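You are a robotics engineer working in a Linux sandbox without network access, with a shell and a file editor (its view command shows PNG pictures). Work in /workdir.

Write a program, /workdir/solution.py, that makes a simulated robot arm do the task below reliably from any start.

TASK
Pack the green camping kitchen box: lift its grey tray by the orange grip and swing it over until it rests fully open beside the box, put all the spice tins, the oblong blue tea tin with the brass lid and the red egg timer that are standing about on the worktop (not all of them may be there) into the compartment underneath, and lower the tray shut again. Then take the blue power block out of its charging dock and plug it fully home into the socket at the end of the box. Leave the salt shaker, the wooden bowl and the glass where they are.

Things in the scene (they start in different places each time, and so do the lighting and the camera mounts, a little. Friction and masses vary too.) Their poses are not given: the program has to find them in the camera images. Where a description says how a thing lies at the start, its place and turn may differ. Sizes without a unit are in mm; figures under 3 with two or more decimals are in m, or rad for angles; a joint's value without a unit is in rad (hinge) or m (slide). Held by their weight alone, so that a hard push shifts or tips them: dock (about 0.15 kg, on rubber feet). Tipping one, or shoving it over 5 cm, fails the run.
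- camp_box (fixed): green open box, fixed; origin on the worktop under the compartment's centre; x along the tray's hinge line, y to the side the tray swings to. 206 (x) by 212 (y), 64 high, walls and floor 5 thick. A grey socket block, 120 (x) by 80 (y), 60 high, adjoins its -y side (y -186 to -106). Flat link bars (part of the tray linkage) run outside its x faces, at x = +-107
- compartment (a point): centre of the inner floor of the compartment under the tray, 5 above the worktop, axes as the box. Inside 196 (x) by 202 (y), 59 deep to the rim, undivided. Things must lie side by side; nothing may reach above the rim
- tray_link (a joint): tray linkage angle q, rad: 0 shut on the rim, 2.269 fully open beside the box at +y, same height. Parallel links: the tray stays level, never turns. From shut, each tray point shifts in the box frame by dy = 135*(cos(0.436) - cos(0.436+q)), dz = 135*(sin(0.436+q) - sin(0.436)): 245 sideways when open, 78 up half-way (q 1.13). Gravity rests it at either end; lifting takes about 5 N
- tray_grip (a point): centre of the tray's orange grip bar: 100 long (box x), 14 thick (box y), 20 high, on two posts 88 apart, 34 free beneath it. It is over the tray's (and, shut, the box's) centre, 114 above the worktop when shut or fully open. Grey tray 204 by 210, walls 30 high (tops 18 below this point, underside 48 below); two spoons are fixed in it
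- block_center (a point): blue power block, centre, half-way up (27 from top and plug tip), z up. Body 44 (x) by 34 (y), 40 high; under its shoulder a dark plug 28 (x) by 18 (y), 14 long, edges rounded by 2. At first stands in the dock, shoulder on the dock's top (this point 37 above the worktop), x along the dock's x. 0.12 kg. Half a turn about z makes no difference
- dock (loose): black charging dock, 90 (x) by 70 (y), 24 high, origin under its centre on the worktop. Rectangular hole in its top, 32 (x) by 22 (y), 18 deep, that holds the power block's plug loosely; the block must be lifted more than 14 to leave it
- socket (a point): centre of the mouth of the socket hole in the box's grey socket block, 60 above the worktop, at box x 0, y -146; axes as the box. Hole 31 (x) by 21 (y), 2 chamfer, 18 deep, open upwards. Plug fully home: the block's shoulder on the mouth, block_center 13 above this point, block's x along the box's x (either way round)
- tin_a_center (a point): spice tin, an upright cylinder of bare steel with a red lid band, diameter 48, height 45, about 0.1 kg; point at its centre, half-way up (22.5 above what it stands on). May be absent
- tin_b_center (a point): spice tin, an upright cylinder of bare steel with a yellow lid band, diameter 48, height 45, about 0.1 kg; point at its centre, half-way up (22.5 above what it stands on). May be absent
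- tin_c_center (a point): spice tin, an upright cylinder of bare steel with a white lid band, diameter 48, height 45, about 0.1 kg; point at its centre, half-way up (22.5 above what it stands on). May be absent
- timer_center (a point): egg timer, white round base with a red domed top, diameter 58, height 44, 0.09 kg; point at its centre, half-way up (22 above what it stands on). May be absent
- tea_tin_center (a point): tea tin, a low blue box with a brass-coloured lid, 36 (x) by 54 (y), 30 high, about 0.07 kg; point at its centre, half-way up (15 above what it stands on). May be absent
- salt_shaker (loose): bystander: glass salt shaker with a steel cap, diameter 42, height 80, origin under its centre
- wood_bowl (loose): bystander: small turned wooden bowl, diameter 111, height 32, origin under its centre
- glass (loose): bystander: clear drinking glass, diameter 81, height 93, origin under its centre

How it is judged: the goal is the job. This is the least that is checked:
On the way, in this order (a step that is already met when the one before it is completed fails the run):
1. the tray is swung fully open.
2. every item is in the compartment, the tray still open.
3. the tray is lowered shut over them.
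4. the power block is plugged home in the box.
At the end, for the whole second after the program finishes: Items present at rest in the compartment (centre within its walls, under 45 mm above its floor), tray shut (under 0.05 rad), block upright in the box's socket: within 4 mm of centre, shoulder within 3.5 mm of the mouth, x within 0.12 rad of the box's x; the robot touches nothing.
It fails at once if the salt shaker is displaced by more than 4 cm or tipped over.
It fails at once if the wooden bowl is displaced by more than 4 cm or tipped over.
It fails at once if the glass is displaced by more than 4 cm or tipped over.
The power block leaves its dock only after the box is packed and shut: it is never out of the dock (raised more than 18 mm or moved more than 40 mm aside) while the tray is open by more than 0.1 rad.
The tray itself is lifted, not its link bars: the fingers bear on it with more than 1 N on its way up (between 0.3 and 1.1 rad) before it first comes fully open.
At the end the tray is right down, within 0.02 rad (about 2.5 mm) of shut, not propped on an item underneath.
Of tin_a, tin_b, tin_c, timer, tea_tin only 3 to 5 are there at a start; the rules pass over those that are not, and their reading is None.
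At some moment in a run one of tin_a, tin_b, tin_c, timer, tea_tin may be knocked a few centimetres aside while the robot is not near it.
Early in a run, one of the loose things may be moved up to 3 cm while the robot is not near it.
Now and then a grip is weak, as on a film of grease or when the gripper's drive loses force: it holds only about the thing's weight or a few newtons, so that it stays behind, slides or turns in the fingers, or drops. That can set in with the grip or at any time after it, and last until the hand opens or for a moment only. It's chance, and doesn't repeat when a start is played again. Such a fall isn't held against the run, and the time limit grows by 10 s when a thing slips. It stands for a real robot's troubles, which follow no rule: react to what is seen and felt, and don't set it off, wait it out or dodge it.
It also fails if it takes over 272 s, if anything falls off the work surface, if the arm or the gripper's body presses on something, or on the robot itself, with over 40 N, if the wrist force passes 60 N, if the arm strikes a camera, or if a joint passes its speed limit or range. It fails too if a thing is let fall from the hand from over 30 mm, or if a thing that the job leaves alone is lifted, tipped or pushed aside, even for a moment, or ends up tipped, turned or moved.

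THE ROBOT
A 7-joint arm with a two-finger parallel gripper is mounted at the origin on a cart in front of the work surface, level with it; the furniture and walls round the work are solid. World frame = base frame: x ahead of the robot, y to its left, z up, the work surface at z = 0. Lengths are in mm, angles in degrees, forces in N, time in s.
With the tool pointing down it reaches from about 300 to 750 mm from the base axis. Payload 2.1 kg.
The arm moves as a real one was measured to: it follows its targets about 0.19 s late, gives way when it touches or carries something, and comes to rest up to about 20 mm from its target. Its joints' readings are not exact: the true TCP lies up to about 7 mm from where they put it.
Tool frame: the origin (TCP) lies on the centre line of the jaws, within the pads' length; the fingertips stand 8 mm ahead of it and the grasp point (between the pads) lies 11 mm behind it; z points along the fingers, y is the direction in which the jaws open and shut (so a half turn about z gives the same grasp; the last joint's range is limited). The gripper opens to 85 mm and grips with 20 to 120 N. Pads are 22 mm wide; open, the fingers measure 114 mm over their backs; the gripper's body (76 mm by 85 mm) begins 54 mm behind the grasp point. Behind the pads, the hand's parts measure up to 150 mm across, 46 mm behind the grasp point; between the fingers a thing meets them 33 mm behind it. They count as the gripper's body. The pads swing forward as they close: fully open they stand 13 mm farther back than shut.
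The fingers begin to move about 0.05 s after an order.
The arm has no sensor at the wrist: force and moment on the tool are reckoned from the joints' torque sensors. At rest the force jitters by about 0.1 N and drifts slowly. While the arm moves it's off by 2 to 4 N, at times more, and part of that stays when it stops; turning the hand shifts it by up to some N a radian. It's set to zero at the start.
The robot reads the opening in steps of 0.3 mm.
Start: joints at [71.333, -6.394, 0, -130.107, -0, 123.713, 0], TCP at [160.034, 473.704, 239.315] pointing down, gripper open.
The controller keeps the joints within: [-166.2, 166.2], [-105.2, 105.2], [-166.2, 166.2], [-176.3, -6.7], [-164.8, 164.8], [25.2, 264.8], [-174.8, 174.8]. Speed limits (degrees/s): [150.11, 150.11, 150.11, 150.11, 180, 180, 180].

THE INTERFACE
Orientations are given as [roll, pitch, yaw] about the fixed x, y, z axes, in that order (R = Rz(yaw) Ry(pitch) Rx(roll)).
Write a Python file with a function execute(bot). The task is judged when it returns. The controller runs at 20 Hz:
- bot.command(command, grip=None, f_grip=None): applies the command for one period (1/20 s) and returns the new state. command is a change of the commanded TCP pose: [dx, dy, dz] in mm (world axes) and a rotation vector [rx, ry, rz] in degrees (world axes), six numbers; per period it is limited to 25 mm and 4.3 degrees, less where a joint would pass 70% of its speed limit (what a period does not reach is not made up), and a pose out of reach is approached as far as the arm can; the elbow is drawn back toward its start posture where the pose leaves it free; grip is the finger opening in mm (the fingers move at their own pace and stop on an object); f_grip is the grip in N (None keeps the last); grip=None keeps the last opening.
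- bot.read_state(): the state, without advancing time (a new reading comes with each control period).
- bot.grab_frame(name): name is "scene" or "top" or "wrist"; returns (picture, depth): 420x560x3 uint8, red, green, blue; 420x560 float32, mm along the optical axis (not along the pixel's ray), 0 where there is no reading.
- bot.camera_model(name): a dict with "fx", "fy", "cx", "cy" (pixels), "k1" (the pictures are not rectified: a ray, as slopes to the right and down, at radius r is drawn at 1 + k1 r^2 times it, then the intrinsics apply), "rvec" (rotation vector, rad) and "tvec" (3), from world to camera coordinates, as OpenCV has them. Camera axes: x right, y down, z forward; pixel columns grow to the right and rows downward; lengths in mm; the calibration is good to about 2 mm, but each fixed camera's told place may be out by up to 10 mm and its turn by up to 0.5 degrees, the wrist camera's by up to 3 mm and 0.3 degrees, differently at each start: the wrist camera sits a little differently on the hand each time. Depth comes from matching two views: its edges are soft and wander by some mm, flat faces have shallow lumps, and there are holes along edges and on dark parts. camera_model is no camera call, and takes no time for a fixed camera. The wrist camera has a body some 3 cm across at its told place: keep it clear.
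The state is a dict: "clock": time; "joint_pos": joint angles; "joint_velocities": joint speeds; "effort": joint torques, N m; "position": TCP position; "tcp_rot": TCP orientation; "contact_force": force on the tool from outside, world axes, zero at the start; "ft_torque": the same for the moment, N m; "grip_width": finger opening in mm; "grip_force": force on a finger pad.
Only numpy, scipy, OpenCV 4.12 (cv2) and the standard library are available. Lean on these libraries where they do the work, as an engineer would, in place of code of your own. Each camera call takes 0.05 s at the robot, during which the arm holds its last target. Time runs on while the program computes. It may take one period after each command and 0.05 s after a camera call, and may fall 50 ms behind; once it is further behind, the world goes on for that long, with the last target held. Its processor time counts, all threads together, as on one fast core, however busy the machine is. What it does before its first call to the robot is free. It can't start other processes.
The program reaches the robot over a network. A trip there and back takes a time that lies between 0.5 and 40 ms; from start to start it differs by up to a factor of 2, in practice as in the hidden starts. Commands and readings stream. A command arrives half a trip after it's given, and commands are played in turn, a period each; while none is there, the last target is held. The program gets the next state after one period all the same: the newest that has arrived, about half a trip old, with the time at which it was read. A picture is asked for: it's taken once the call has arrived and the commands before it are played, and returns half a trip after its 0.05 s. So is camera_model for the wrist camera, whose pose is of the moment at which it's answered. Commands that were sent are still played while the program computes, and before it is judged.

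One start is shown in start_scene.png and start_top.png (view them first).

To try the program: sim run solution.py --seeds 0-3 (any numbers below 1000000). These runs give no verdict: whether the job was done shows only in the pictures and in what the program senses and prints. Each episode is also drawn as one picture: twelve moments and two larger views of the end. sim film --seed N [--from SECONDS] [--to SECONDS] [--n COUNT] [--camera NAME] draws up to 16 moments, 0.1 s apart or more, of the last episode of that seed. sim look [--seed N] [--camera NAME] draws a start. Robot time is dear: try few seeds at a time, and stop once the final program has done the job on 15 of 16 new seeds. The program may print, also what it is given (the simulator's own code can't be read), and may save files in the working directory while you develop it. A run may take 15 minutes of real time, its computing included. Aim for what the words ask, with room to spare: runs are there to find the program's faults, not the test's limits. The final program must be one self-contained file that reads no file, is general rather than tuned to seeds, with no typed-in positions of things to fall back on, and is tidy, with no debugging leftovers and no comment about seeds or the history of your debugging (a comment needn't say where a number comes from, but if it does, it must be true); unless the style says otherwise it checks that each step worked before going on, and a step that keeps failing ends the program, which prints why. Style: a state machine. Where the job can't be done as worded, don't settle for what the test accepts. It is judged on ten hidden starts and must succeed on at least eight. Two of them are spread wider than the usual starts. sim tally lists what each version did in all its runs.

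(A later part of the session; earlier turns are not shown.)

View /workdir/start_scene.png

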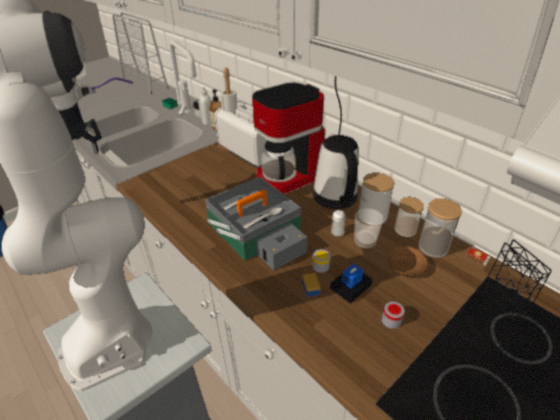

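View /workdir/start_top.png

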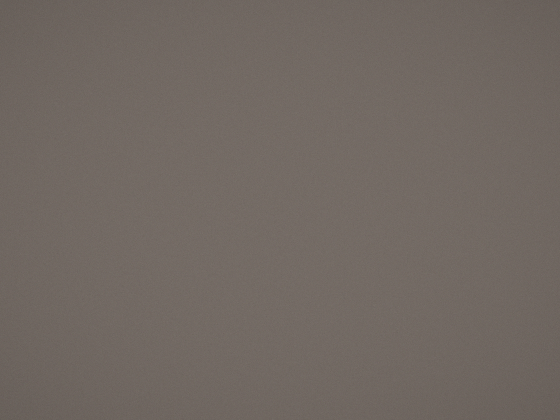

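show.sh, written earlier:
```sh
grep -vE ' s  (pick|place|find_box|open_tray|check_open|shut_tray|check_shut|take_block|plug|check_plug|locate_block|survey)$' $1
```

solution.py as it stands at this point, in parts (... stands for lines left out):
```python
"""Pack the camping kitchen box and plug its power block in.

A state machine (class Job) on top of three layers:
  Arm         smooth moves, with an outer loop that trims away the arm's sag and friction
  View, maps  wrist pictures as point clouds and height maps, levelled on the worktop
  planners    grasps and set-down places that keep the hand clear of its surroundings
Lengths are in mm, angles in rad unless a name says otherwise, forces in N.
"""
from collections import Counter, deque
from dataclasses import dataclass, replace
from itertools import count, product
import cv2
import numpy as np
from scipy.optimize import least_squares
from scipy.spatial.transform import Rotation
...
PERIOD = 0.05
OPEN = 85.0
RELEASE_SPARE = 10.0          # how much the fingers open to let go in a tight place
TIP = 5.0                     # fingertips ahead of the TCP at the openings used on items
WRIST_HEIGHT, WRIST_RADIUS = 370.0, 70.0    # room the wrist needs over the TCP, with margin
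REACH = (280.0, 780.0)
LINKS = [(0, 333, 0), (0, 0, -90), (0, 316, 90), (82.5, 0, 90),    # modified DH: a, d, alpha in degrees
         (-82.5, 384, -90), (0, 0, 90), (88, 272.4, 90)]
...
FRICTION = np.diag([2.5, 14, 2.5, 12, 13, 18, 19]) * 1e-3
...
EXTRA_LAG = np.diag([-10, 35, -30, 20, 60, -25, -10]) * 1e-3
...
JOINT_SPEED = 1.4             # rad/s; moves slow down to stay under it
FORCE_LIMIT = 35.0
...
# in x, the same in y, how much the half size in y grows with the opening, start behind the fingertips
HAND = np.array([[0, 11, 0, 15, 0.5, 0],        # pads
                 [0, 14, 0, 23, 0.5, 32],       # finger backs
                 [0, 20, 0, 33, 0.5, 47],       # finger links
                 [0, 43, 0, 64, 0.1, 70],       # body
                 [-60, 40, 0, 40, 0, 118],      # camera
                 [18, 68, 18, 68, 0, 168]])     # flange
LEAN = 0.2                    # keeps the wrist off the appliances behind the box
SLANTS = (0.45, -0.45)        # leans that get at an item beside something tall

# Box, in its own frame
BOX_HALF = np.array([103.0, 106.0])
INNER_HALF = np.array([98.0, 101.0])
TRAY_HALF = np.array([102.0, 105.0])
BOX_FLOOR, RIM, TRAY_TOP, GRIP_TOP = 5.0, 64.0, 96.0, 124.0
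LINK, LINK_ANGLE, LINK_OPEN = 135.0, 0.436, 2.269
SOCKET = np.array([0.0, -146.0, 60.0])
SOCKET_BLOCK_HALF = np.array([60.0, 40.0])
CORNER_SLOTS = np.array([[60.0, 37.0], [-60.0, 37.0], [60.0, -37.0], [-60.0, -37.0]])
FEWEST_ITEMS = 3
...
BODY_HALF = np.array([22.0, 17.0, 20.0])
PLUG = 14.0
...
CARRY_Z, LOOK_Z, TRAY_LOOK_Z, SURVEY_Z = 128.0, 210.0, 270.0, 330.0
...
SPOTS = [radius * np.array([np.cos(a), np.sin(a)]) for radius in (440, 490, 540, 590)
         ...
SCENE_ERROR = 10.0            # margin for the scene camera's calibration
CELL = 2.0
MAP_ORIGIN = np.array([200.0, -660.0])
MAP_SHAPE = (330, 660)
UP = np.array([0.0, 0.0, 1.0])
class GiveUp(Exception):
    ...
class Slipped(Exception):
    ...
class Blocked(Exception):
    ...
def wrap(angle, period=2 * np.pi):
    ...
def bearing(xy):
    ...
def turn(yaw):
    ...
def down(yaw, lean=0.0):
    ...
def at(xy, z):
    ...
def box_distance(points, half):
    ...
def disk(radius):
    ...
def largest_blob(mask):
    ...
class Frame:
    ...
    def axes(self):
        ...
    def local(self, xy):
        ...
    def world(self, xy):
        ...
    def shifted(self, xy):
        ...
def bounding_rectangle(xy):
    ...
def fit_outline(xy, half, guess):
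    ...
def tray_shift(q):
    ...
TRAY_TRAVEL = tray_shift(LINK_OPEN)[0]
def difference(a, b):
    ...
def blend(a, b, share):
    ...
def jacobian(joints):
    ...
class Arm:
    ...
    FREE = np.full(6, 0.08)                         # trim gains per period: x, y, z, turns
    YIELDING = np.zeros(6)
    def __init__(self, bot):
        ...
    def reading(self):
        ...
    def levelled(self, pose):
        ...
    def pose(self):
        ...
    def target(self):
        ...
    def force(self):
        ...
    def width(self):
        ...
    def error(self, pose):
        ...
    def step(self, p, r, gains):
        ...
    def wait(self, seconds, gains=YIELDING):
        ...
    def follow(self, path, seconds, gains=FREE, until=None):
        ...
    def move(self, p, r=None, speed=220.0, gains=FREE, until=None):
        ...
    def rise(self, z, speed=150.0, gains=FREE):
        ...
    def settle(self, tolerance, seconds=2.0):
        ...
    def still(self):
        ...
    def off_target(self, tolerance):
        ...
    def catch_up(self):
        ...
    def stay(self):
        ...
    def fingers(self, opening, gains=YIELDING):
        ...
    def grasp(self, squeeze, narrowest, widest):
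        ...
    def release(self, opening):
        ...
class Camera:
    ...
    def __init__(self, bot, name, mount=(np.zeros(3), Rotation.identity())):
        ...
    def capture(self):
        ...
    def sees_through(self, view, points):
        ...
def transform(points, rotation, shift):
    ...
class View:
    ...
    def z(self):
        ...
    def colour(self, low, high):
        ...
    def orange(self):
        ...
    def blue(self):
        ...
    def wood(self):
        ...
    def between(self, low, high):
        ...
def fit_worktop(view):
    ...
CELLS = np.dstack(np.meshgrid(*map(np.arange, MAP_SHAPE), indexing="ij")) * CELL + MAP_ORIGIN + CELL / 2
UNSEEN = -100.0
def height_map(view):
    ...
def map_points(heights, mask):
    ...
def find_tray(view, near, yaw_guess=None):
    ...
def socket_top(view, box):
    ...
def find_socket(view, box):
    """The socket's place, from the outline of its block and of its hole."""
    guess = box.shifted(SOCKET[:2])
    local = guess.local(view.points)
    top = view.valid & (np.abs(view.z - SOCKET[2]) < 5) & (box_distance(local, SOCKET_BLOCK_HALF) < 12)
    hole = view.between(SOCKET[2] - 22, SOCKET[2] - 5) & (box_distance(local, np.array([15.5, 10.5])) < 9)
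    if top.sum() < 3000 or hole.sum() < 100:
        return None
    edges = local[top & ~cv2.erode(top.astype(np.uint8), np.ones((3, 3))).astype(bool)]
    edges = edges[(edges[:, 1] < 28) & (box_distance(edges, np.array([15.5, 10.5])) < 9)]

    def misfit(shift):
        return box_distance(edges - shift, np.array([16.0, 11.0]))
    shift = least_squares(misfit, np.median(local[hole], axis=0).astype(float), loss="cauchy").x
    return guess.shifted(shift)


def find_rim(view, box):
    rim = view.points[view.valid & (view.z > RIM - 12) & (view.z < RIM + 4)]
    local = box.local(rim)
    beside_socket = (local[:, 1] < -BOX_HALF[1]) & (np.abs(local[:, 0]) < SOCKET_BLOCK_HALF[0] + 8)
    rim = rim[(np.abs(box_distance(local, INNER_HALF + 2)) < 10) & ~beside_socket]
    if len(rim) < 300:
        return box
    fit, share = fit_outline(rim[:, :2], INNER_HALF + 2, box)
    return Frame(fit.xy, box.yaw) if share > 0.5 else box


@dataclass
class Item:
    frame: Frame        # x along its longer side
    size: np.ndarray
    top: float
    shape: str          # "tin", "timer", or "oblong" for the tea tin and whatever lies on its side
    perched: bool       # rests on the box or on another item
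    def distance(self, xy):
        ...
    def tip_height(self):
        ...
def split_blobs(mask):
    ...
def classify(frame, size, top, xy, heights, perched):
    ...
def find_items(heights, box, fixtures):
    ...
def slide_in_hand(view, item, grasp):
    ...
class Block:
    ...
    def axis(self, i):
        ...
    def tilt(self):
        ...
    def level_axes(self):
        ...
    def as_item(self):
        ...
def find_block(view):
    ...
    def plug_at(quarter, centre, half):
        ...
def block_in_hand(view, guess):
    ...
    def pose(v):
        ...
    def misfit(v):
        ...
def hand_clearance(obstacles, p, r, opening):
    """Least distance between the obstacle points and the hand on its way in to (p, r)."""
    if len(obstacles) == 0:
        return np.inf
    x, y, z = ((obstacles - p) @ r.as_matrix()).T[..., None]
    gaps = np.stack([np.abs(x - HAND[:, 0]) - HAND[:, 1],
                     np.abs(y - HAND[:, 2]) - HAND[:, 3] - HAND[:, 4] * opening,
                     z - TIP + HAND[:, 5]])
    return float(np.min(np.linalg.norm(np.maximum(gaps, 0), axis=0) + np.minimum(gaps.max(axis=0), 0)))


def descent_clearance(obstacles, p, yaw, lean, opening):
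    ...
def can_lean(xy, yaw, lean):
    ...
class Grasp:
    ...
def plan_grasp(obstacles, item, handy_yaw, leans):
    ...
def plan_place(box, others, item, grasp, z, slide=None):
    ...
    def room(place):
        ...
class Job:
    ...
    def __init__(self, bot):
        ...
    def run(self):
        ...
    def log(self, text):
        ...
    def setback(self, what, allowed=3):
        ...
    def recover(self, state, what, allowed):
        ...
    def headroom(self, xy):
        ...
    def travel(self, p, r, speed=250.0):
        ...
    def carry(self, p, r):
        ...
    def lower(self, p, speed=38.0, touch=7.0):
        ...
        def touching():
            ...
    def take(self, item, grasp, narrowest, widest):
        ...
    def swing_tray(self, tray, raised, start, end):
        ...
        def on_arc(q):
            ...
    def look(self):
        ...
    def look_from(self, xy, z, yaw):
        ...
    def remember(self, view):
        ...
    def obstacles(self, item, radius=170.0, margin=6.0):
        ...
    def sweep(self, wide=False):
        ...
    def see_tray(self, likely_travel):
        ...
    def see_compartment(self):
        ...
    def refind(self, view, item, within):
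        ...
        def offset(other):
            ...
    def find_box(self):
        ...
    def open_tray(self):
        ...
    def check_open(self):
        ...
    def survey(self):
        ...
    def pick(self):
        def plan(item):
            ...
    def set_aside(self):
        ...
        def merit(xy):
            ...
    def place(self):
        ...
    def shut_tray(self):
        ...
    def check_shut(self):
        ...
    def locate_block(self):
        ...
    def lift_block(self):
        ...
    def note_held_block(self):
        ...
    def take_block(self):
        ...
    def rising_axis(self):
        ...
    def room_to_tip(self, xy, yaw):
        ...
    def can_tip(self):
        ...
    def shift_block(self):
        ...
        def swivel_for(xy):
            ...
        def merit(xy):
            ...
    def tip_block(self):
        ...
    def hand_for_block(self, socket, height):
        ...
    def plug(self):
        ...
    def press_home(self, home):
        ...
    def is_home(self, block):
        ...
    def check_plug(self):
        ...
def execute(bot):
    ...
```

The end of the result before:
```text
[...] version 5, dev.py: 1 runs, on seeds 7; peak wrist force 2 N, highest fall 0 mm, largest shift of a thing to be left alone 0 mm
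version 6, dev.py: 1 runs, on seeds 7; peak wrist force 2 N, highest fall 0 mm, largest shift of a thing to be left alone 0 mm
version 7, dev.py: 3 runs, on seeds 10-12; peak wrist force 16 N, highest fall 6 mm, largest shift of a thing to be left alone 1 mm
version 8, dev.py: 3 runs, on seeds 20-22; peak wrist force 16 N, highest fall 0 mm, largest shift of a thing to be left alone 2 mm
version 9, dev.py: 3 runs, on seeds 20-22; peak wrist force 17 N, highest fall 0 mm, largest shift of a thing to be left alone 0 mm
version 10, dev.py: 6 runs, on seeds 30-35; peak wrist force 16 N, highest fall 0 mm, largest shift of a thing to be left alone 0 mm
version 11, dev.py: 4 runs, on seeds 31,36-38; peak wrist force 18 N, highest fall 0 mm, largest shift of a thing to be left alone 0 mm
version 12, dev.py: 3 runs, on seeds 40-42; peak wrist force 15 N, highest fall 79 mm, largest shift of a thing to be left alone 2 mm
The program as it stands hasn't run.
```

```bash
cd /workdir && python3 - <<'E'
s=open('solution.py').read()
def rep(a,b):
    global s
    assert s.count(a)==1,a
    s=s.replace(a,b)
rep('"""The socket\'s place, from the outline of its block and of its hole."""','"""The socket\'s place, from the outline of its hole."""')
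rep('edges = edges[(edges[:, 1] < 28) & (box_distance(edges, np.array([15.5, 10.5])) < 9)]','edges = edges[box_distance(edges, np.array([15.5, 10.5])) < 9]')
rep('perched: bool       # rests on the box or on another item','perched: bool       # may rest on something other than the worktop, so is taken near its top')
rep('smooth moves, with an outer loop that trims away the arm\'s sag and friction','smooth moves, with friction fed forward and an outer loop that trims away the sag')
rep('''    if len(obstacles) == 0:
        return np.inf
    x, y, z''','''    if len(obstacles) == 0:
        return AMPLE_ROOM
    x, y, z''')
rep('''LEAN = 0.2  ''','''AMPLE_ROOM = 100.0            # the clearance reported when nothing is near
LEAN = 0.2  ''')
open('solution.py','w').write(s)
import ast,re
t=ast.parse(s)
names=set()
for n in ast.walk(t):
    if isinstance(n,(ast.FunctionDef,ast.ClassDef)): names.add(n.name)
for n in t.body:
    if isinstance(n,ast.Assign):
        for x in ast.walk(n):
            if isinstance(x,ast.Name) and isinstance(x.ctx,ast.Store): names.add(x.id)
print([n for n in names if len(re.findall(r'\b'+n+r'\b',s))<2])
E
sim run solution.py --seeds 50-53 > o50.txt 2>&1; sh show.sh o50.txt
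```

```text
['execute']
seed 50: ran (149.12 s, 0.58 s of it while the program computed)
  peaks (forces smoothed over 0.04 s; joint_speed as a share of its limit): {'wrist_N': 15.03, 'joint_speed': 0.4}
  printed:
      21.3 s  0 packed, to pack: ['tin', 'oblong', 'timer', 'tin', 'tin']
      24.5 s  timer at [ 512. -192.], 25 mm of room
      29.5 s  to [0. 0.] in the compartment, 35 mm of room
      41.7 s  tin at [ 423. -223.], 40 mm of room
      45.8 s  to [60. 37.] in the compartment, 8 mm of room
      58.4 s  tin at [ 514. -315.], 18 mm of room
      64.8 s  to [-60.  37.] in the compartment, 8 mm of room
      78.2 s  oblong at [ 442. -344.], 44 mm of room
      84.3 s  to [ 60. -37.] in the compartment, 5 mm of room
      98.3 s  tin at [ 539. -403.], 87 mm of room
     102.7 s  to [-60. -37.] in the compartment, 6 mm of room
     116.5 s  5 packed, to pack: []
     132.0 s  tray 0.1 mm above shut
     134.0 s  block at [504. -73.  44.], tilted 0 degrees
     134.0 s  14 mm of room round the block
     147.8 s  done: 5 items packed, tray shut, block's shoulder +0.2 mm from the mouth
seed 51: ran (123.93 s, 0.32 s of it while the program computed)
  peaks (forces smoothed over 0.04 s; joint_speed as a share of its limit): {'wrist_N': 11.41, 'joint_speed': 0.55}
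  printed:
      21.7 s  0 packed, to pack: ['tin', 'oblong', 'tin']
      25.5 s  oblong at [ 453. -198.], 19 mm of room
      33.7 s  to [60. 37.] in the compartment, 9 mm of room
      47.3 s  tin at [ 342. -313.], 100 mm of room
      51.7 s  to [-60.  34.] in the compartment, 6 mm of room
      63.8 s  an item is not where it was seen
      69.0 s  2 packed, to pack: ['tin']
      72.5 s  tin at [ 610. -395.], 19 mm of room
      77.0 s  to [ 60. -37.] in the compartment, 4 mm of room
      91.0 s  3 packed, to pack: []
     105.5 s  tray 0.0 mm above shut
     107.4 s  block at [ 570. -147.   44.], tilted 0 degrees
     107.4 s  15 mm of room round the block
     122.6 s  done: 3 items packed, tray shut, block's shoulder -0.3 mm from the mouth
seed 52: ran (149.27 s, 0.63 s of it while the program computed)
  peaks (forces smoothed over 0.04 s; joint_speed as a share of its limit): {'wrist_N': 11.09, 'joint_speed': 0.48}
  printed:
      21.0 s  0 packed, to pack: ['timer', 'tin', 'tin', 'oblong', 'tin']
      24.4 s  tin at [ 553. -155.], 16 mm of room
      29.1 s  to [60. 37.] in the compartment, 8 mm of room
      41.4 s  tin at [ 475. -257.], 68 mm of room
      46.2 s  to [-60.  37.] in the compartment, 8 mm of room
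      59.8 s  oblong at [ 543. -393.], 22 mm of room
      66.0 s  to [ 60. -40.] in the compartment, 6 mm of room
      78.6 s  tin at [ 428. -411.], 41 mm of room
      83.8 s  to [-60. -37.] in the compartment, 4 mm of room
      96.4 s  timer at [ 342. -425.], 100 mm of room
     102.6 s  to [0. 0.] in the compartment, 14 mm of room
     116.3 s  5 packed, to pack: []
     131.8 s  tray 0.0 mm above shut
     133.6 s  block at [562. -75.  44.], tilted 0 degrees
     133.6 s  14 mm of room round the block
     147.9 s  done: 5 items packed, tray shut, block's shoulder -0.4 mm from the mouth
seed 53: ran (130.79 s, 0.52 s of it while the program computed)
  peaks (forces smoothed over 0.04 s; joint_speed as a share of its limit): {'wrist_N': 15.0, 'joint_speed': 0.4}
  printed:
      21.3 s  0 packed, to pack: ['oblong', 'tin', 'tin', 'tin']
      24.3 s  tin at [ 461. -243.], 42 mm of room
      28.5 s  to [60. 37.] in the compartment, 8 mm of room
      41.4 s  oblong at [ 347. -254.], 106 mm of room
      46.1 s  to [-60.  37.] in the compartment, 9 mm of room
      59.5 s  tin at [ 500. -359.], 21 mm of room
      64.8 s  to [ 60. -37.] in the compartment, 6 mm of room
      77.9 s  tin at [ 560. -413.], 55 mm of room
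      83.3 s  to [-60. -37.] in the compartment, 8 mm of room
      97.5 s  4 packed, to pack: []
     112.9 s  tray 0.0 mm above shut
     115.0 s  block at [486. -89.  44.], tilted 0 degrees
     115.0 s  13 mm of room round the block
     129.5 s  done: 4 items packed, tray shut, block's shoulder -0.0 mm from the mouth
seed 50 drawn, picture: /workdir/pics/film_33_50.png
seed 51 drawn, picture: /workdir/pics/film_33_51.png
seed 52 drawn, picture: /workdir/pics/film_33_52.png
seed 53 drawn, picture: /workdir/pics/film_33_53.png
4 run
```

View /workdir/pics/film_33_50.png

View /workdir/pics/film_33_51.png

View /workdir/pics/film_33_52.png

View /workdir/pics/film_33_53.png

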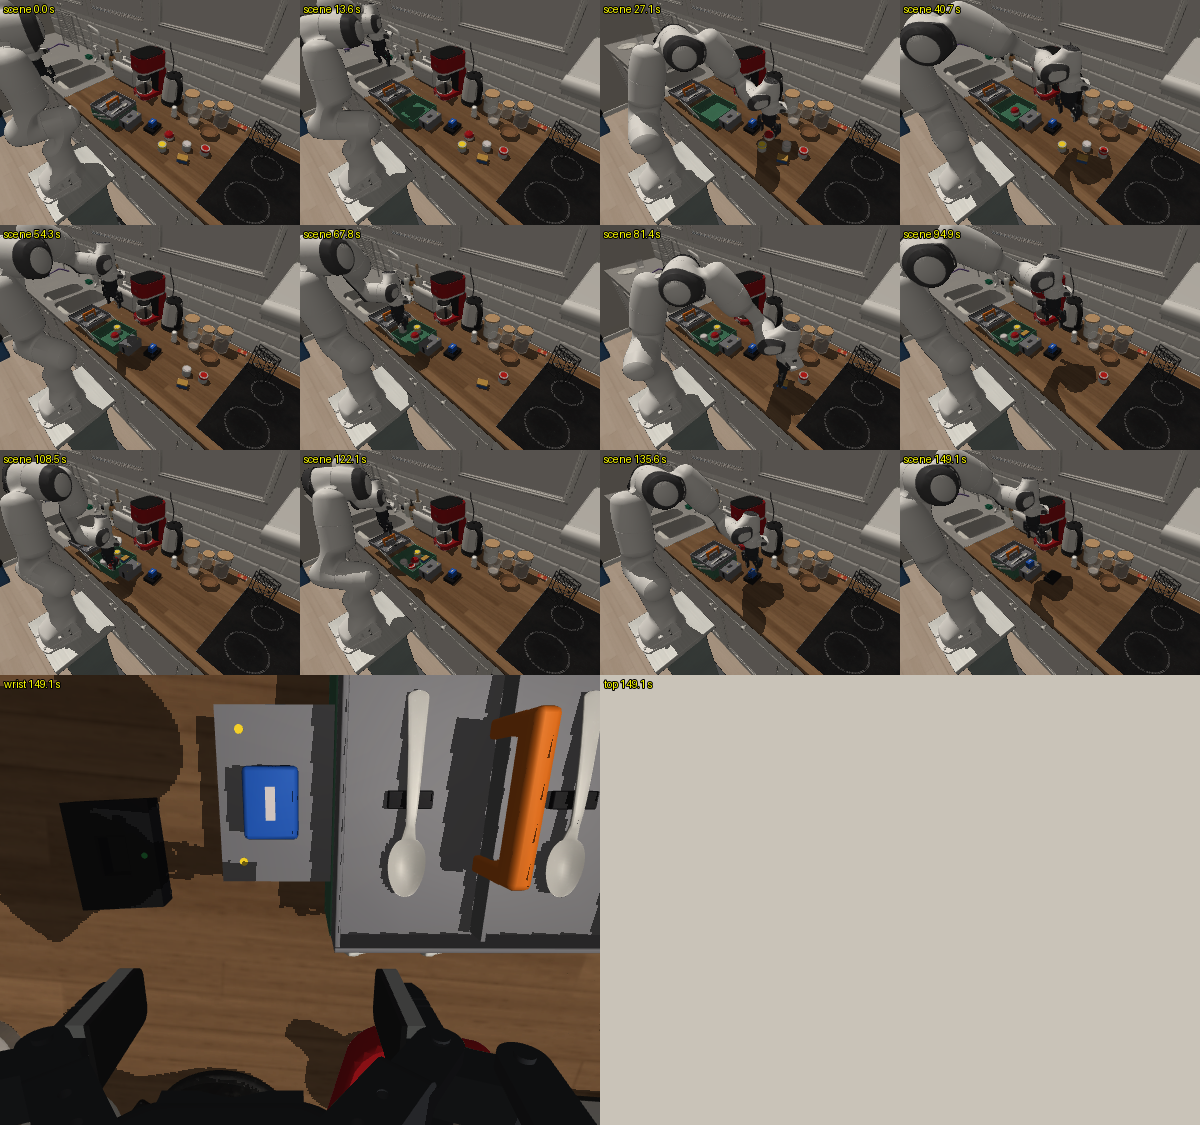

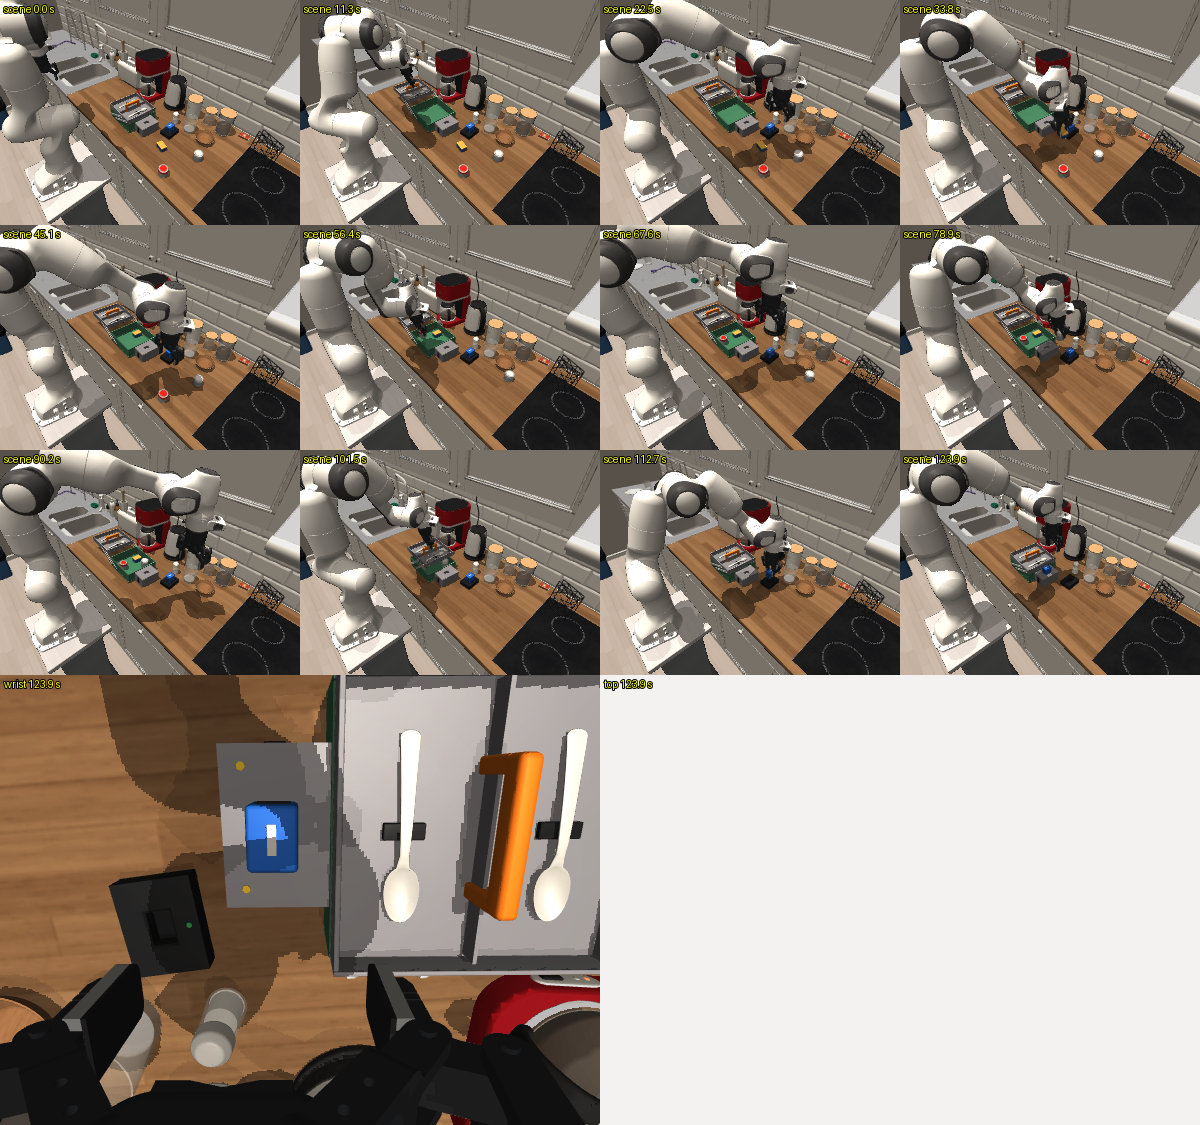

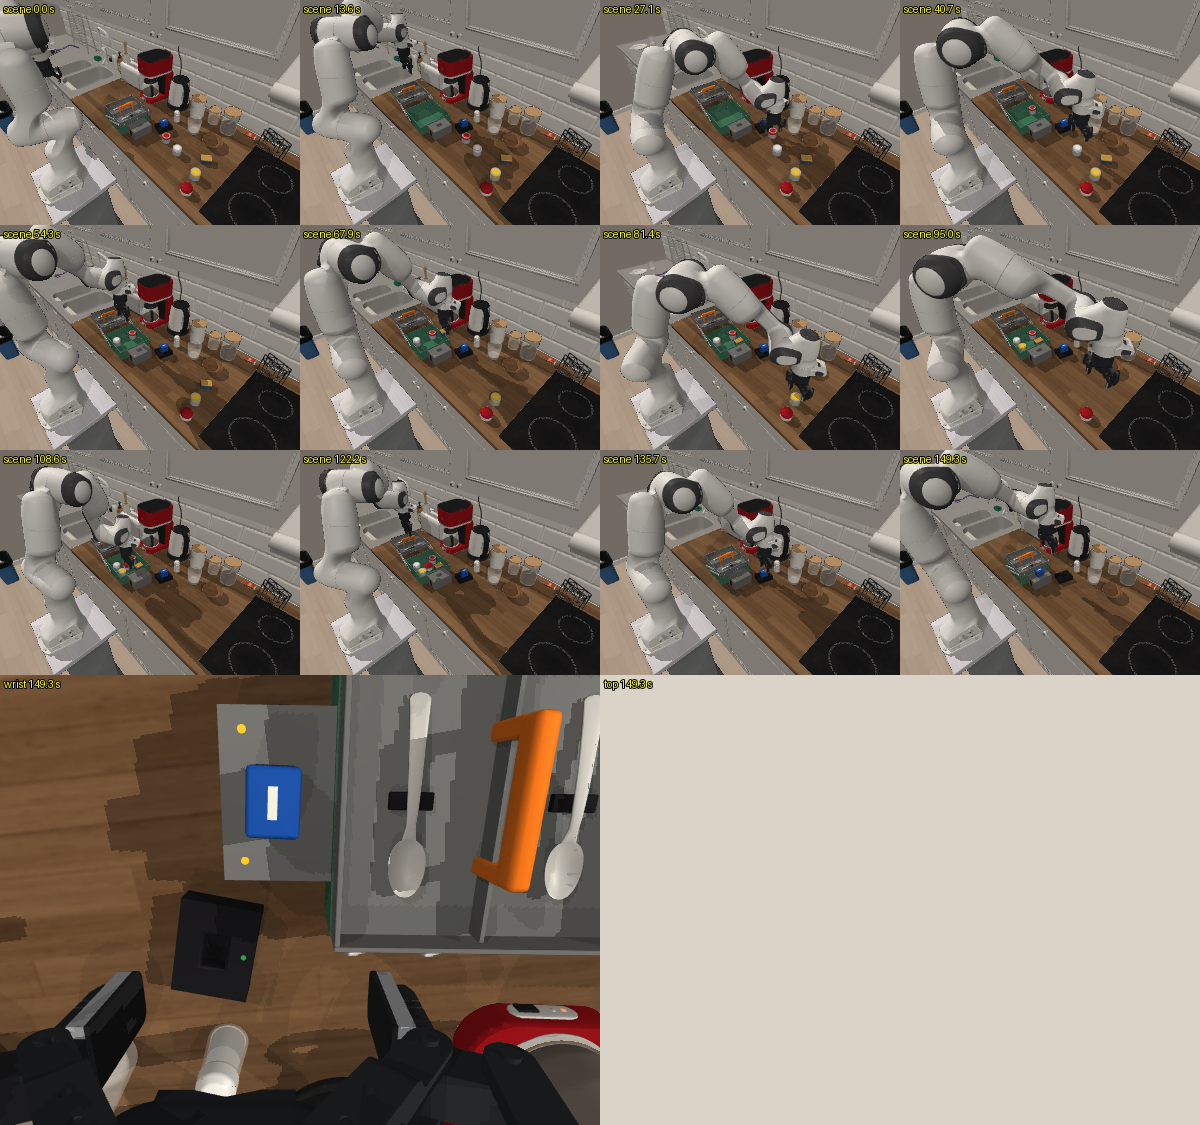

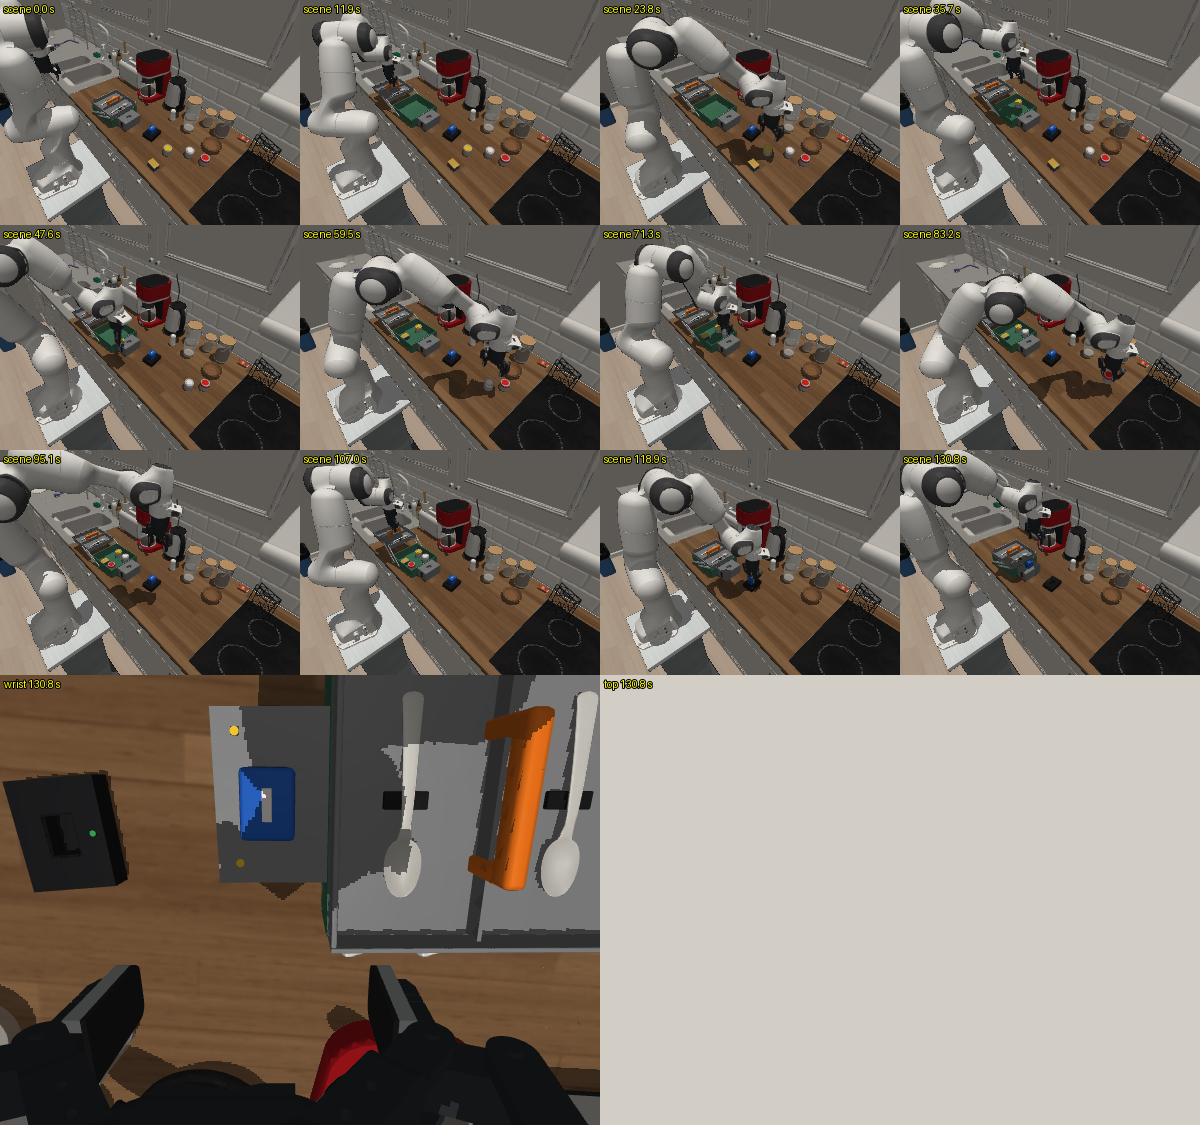

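```bash
cd /workdir && sim run solution.py --seeds 54-57 > o54.txt 2>&1; sh show.sh o54.txt
```

```text
seed 54: ran (152.58 s, 0.56 s of it while the program computed)
  peaks (forces smoothed over 0.04 s; joint_speed as a share of its limit): {'wrist_N': 12.9, 'joint_speed': 0.39}
  printed:
      20.5 s  0 packed, to pack: ['tin', 'tin', 'tin', 'timer', 'oblong']
      23.5 s  tin at [ 436. -161.], 29 mm of room
      27.7 s  to [60. 37.] in the compartment, 8 mm of room
      40.5 s  timer at [ 568. -274.], 19 mm of room
      45.7 s  to [0. 0.] in the compartment, 18 mm of room
      59.2 s  tin at [ 352. -386.], 74 mm of room
      63.8 s  to [-60.  37.] in the compartment, 8 mm of room
      78.7 s  oblong at [ 573. -416.], 18 mm of room
      84.2 s  to [ 60. -40.] in the compartment, 5 mm of room
      98.4 s  tin at [ 477. -434.], 120 mm of room
     103.8 s  to [-60. -37.] in the compartment, 5 mm of room
     118.0 s  5 packed, to pack: []
     133.8 s  tray -0.0 mm above shut
     136.7 s  block at [528. -90.  44.], tilted 0 degrees
     136.7 s  13 mm of room round the block
     151.3 s  done: 5 items packed, tray shut, block's shoulder -0.3 mm from the mouth
seed 55: ran (118.25 s, 0.37 s of it while the program computed)
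  peaks (forces smoothed over 0.04 s; joint_speed as a share of its limit): {'wrist_N': 14.66, 'joint_speed': 0.4}
  printed:
      21.0 s  0 packed, to pack: ['oblong', 'timer', 'tin']
      24.4 s  oblong at [ 417. -340.], 25 mm of room
      29.4 s  to [60. 37.] in the compartment, 9 mm of room
      43.8 s  tin at [ 540. -349.], 32 mm of room
      49.5 s  to [-60.  37.] in the compartment, 4 mm of room
      63.5 s  timer at [ 490. -402.], 74 mm of room
      68.1 s  to [0. 0.] in the compartment, 6 mm of room
      82.7 s  3 packed, to pack: []
      99.1 s  tray 0.0 mm above shut
     102.4 s  block at [ 518. -211.   45.], tilted 0 degrees
     102.4 s  15 mm of room round the block
     116.9 s  done: 3 items packed, tray shut, block's shoulder +0.2 mm from the mouth
seed 56: ran (127.29 s, 0.52 s of it while the program computed)
  peaks (forces smoothed over 0.04 s; joint_speed as a share of its limit): {'wrist_N': 13.02, 'joint_speed': 0.45}
  printed:
      21.1 s  0 packed, to pack: ['tin', 'oblong', 'tin', 'timer']
      24.4 s  oblong at [ 431. -225.], 25 mm of room
      29.1 s  to [60. 37.] in the compartment, 9 mm of room
      41.4 s  tin at [ 356. -293.], 47 mm of room
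      45.7 s  to [-60.  37.] in the compartment, 8 mm of room
      58.4 s  timer at [ 527. -378.], 23 mm of room
      63.4 s  to [0. 0.] in the compartment, 15 mm of room
      75.6 s  tin at [ 440. -375.], 59 mm of room
      80.7 s  to [ 60. -37.] in the compartment, 8 mm of room
      94.1 s  4 packed, to pack: []
     108.4 s  tray 0.0 mm above shut
     110.4 s  block at [ 550. -263.   44.], tilted 0 degrees
     110.4 s  15 mm of room round the block
     126.0 s  done: 4 items packed, tray shut, block's shoulder +0.2 mm from the mouth
seed 57: ran (130.47 s, 0.3 s of it while the program computed)
  peaks (forces smoothed over 0.04 s; joint_speed as a share of its limit): {'wrist_N': 10.79, 'joint_speed': 0.48}
  printed:
      21.5 s  0 packed, to pack: ['timer', 'oblong', 'tin', 'tin']
      24.4 s  oblong at [ 456. -240.], 14 mm of room
      29.1 s  to [60. 37.] in the compartment, 9 mm of room
      41.4 s  timer at [ 377. -292.], 85 mm of room
      45.7 s  to [0. 0.] in the compartment, 14 mm of room
      58.7 s  tin at [ 537. -441.], 20 mm of room
      64.1 s  to [-60.  37.] in the compartment, 8 mm of room
      77.9 s  tin at [ 477. -447.], 133 mm of room
      82.9 s  to [ 60. -37.] in the compartment, 8 mm of room
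      96.7 s  4 packed, to pack: []
     112.3 s  tray -0.0 mm above shut
     114.4 s  block at [ 545. -111.   44.], tilted 1 degrees
     114.4 s  14 mm of room round the block
     129.1 s  done: 4 items packed, tray shut, block's shoulder -0.1 mm from the mouth
seed 54 drawn, picture: /workdir/pics/film_37_54.png
seed 55 drawn, picture: /workdir/pics/film_37_55.png
seed 56 drawn, picture: /workdir/pics/film_37_56.png
seed 57 drawn, picture: /workdir/pics/film_37_57.png
4 run
```

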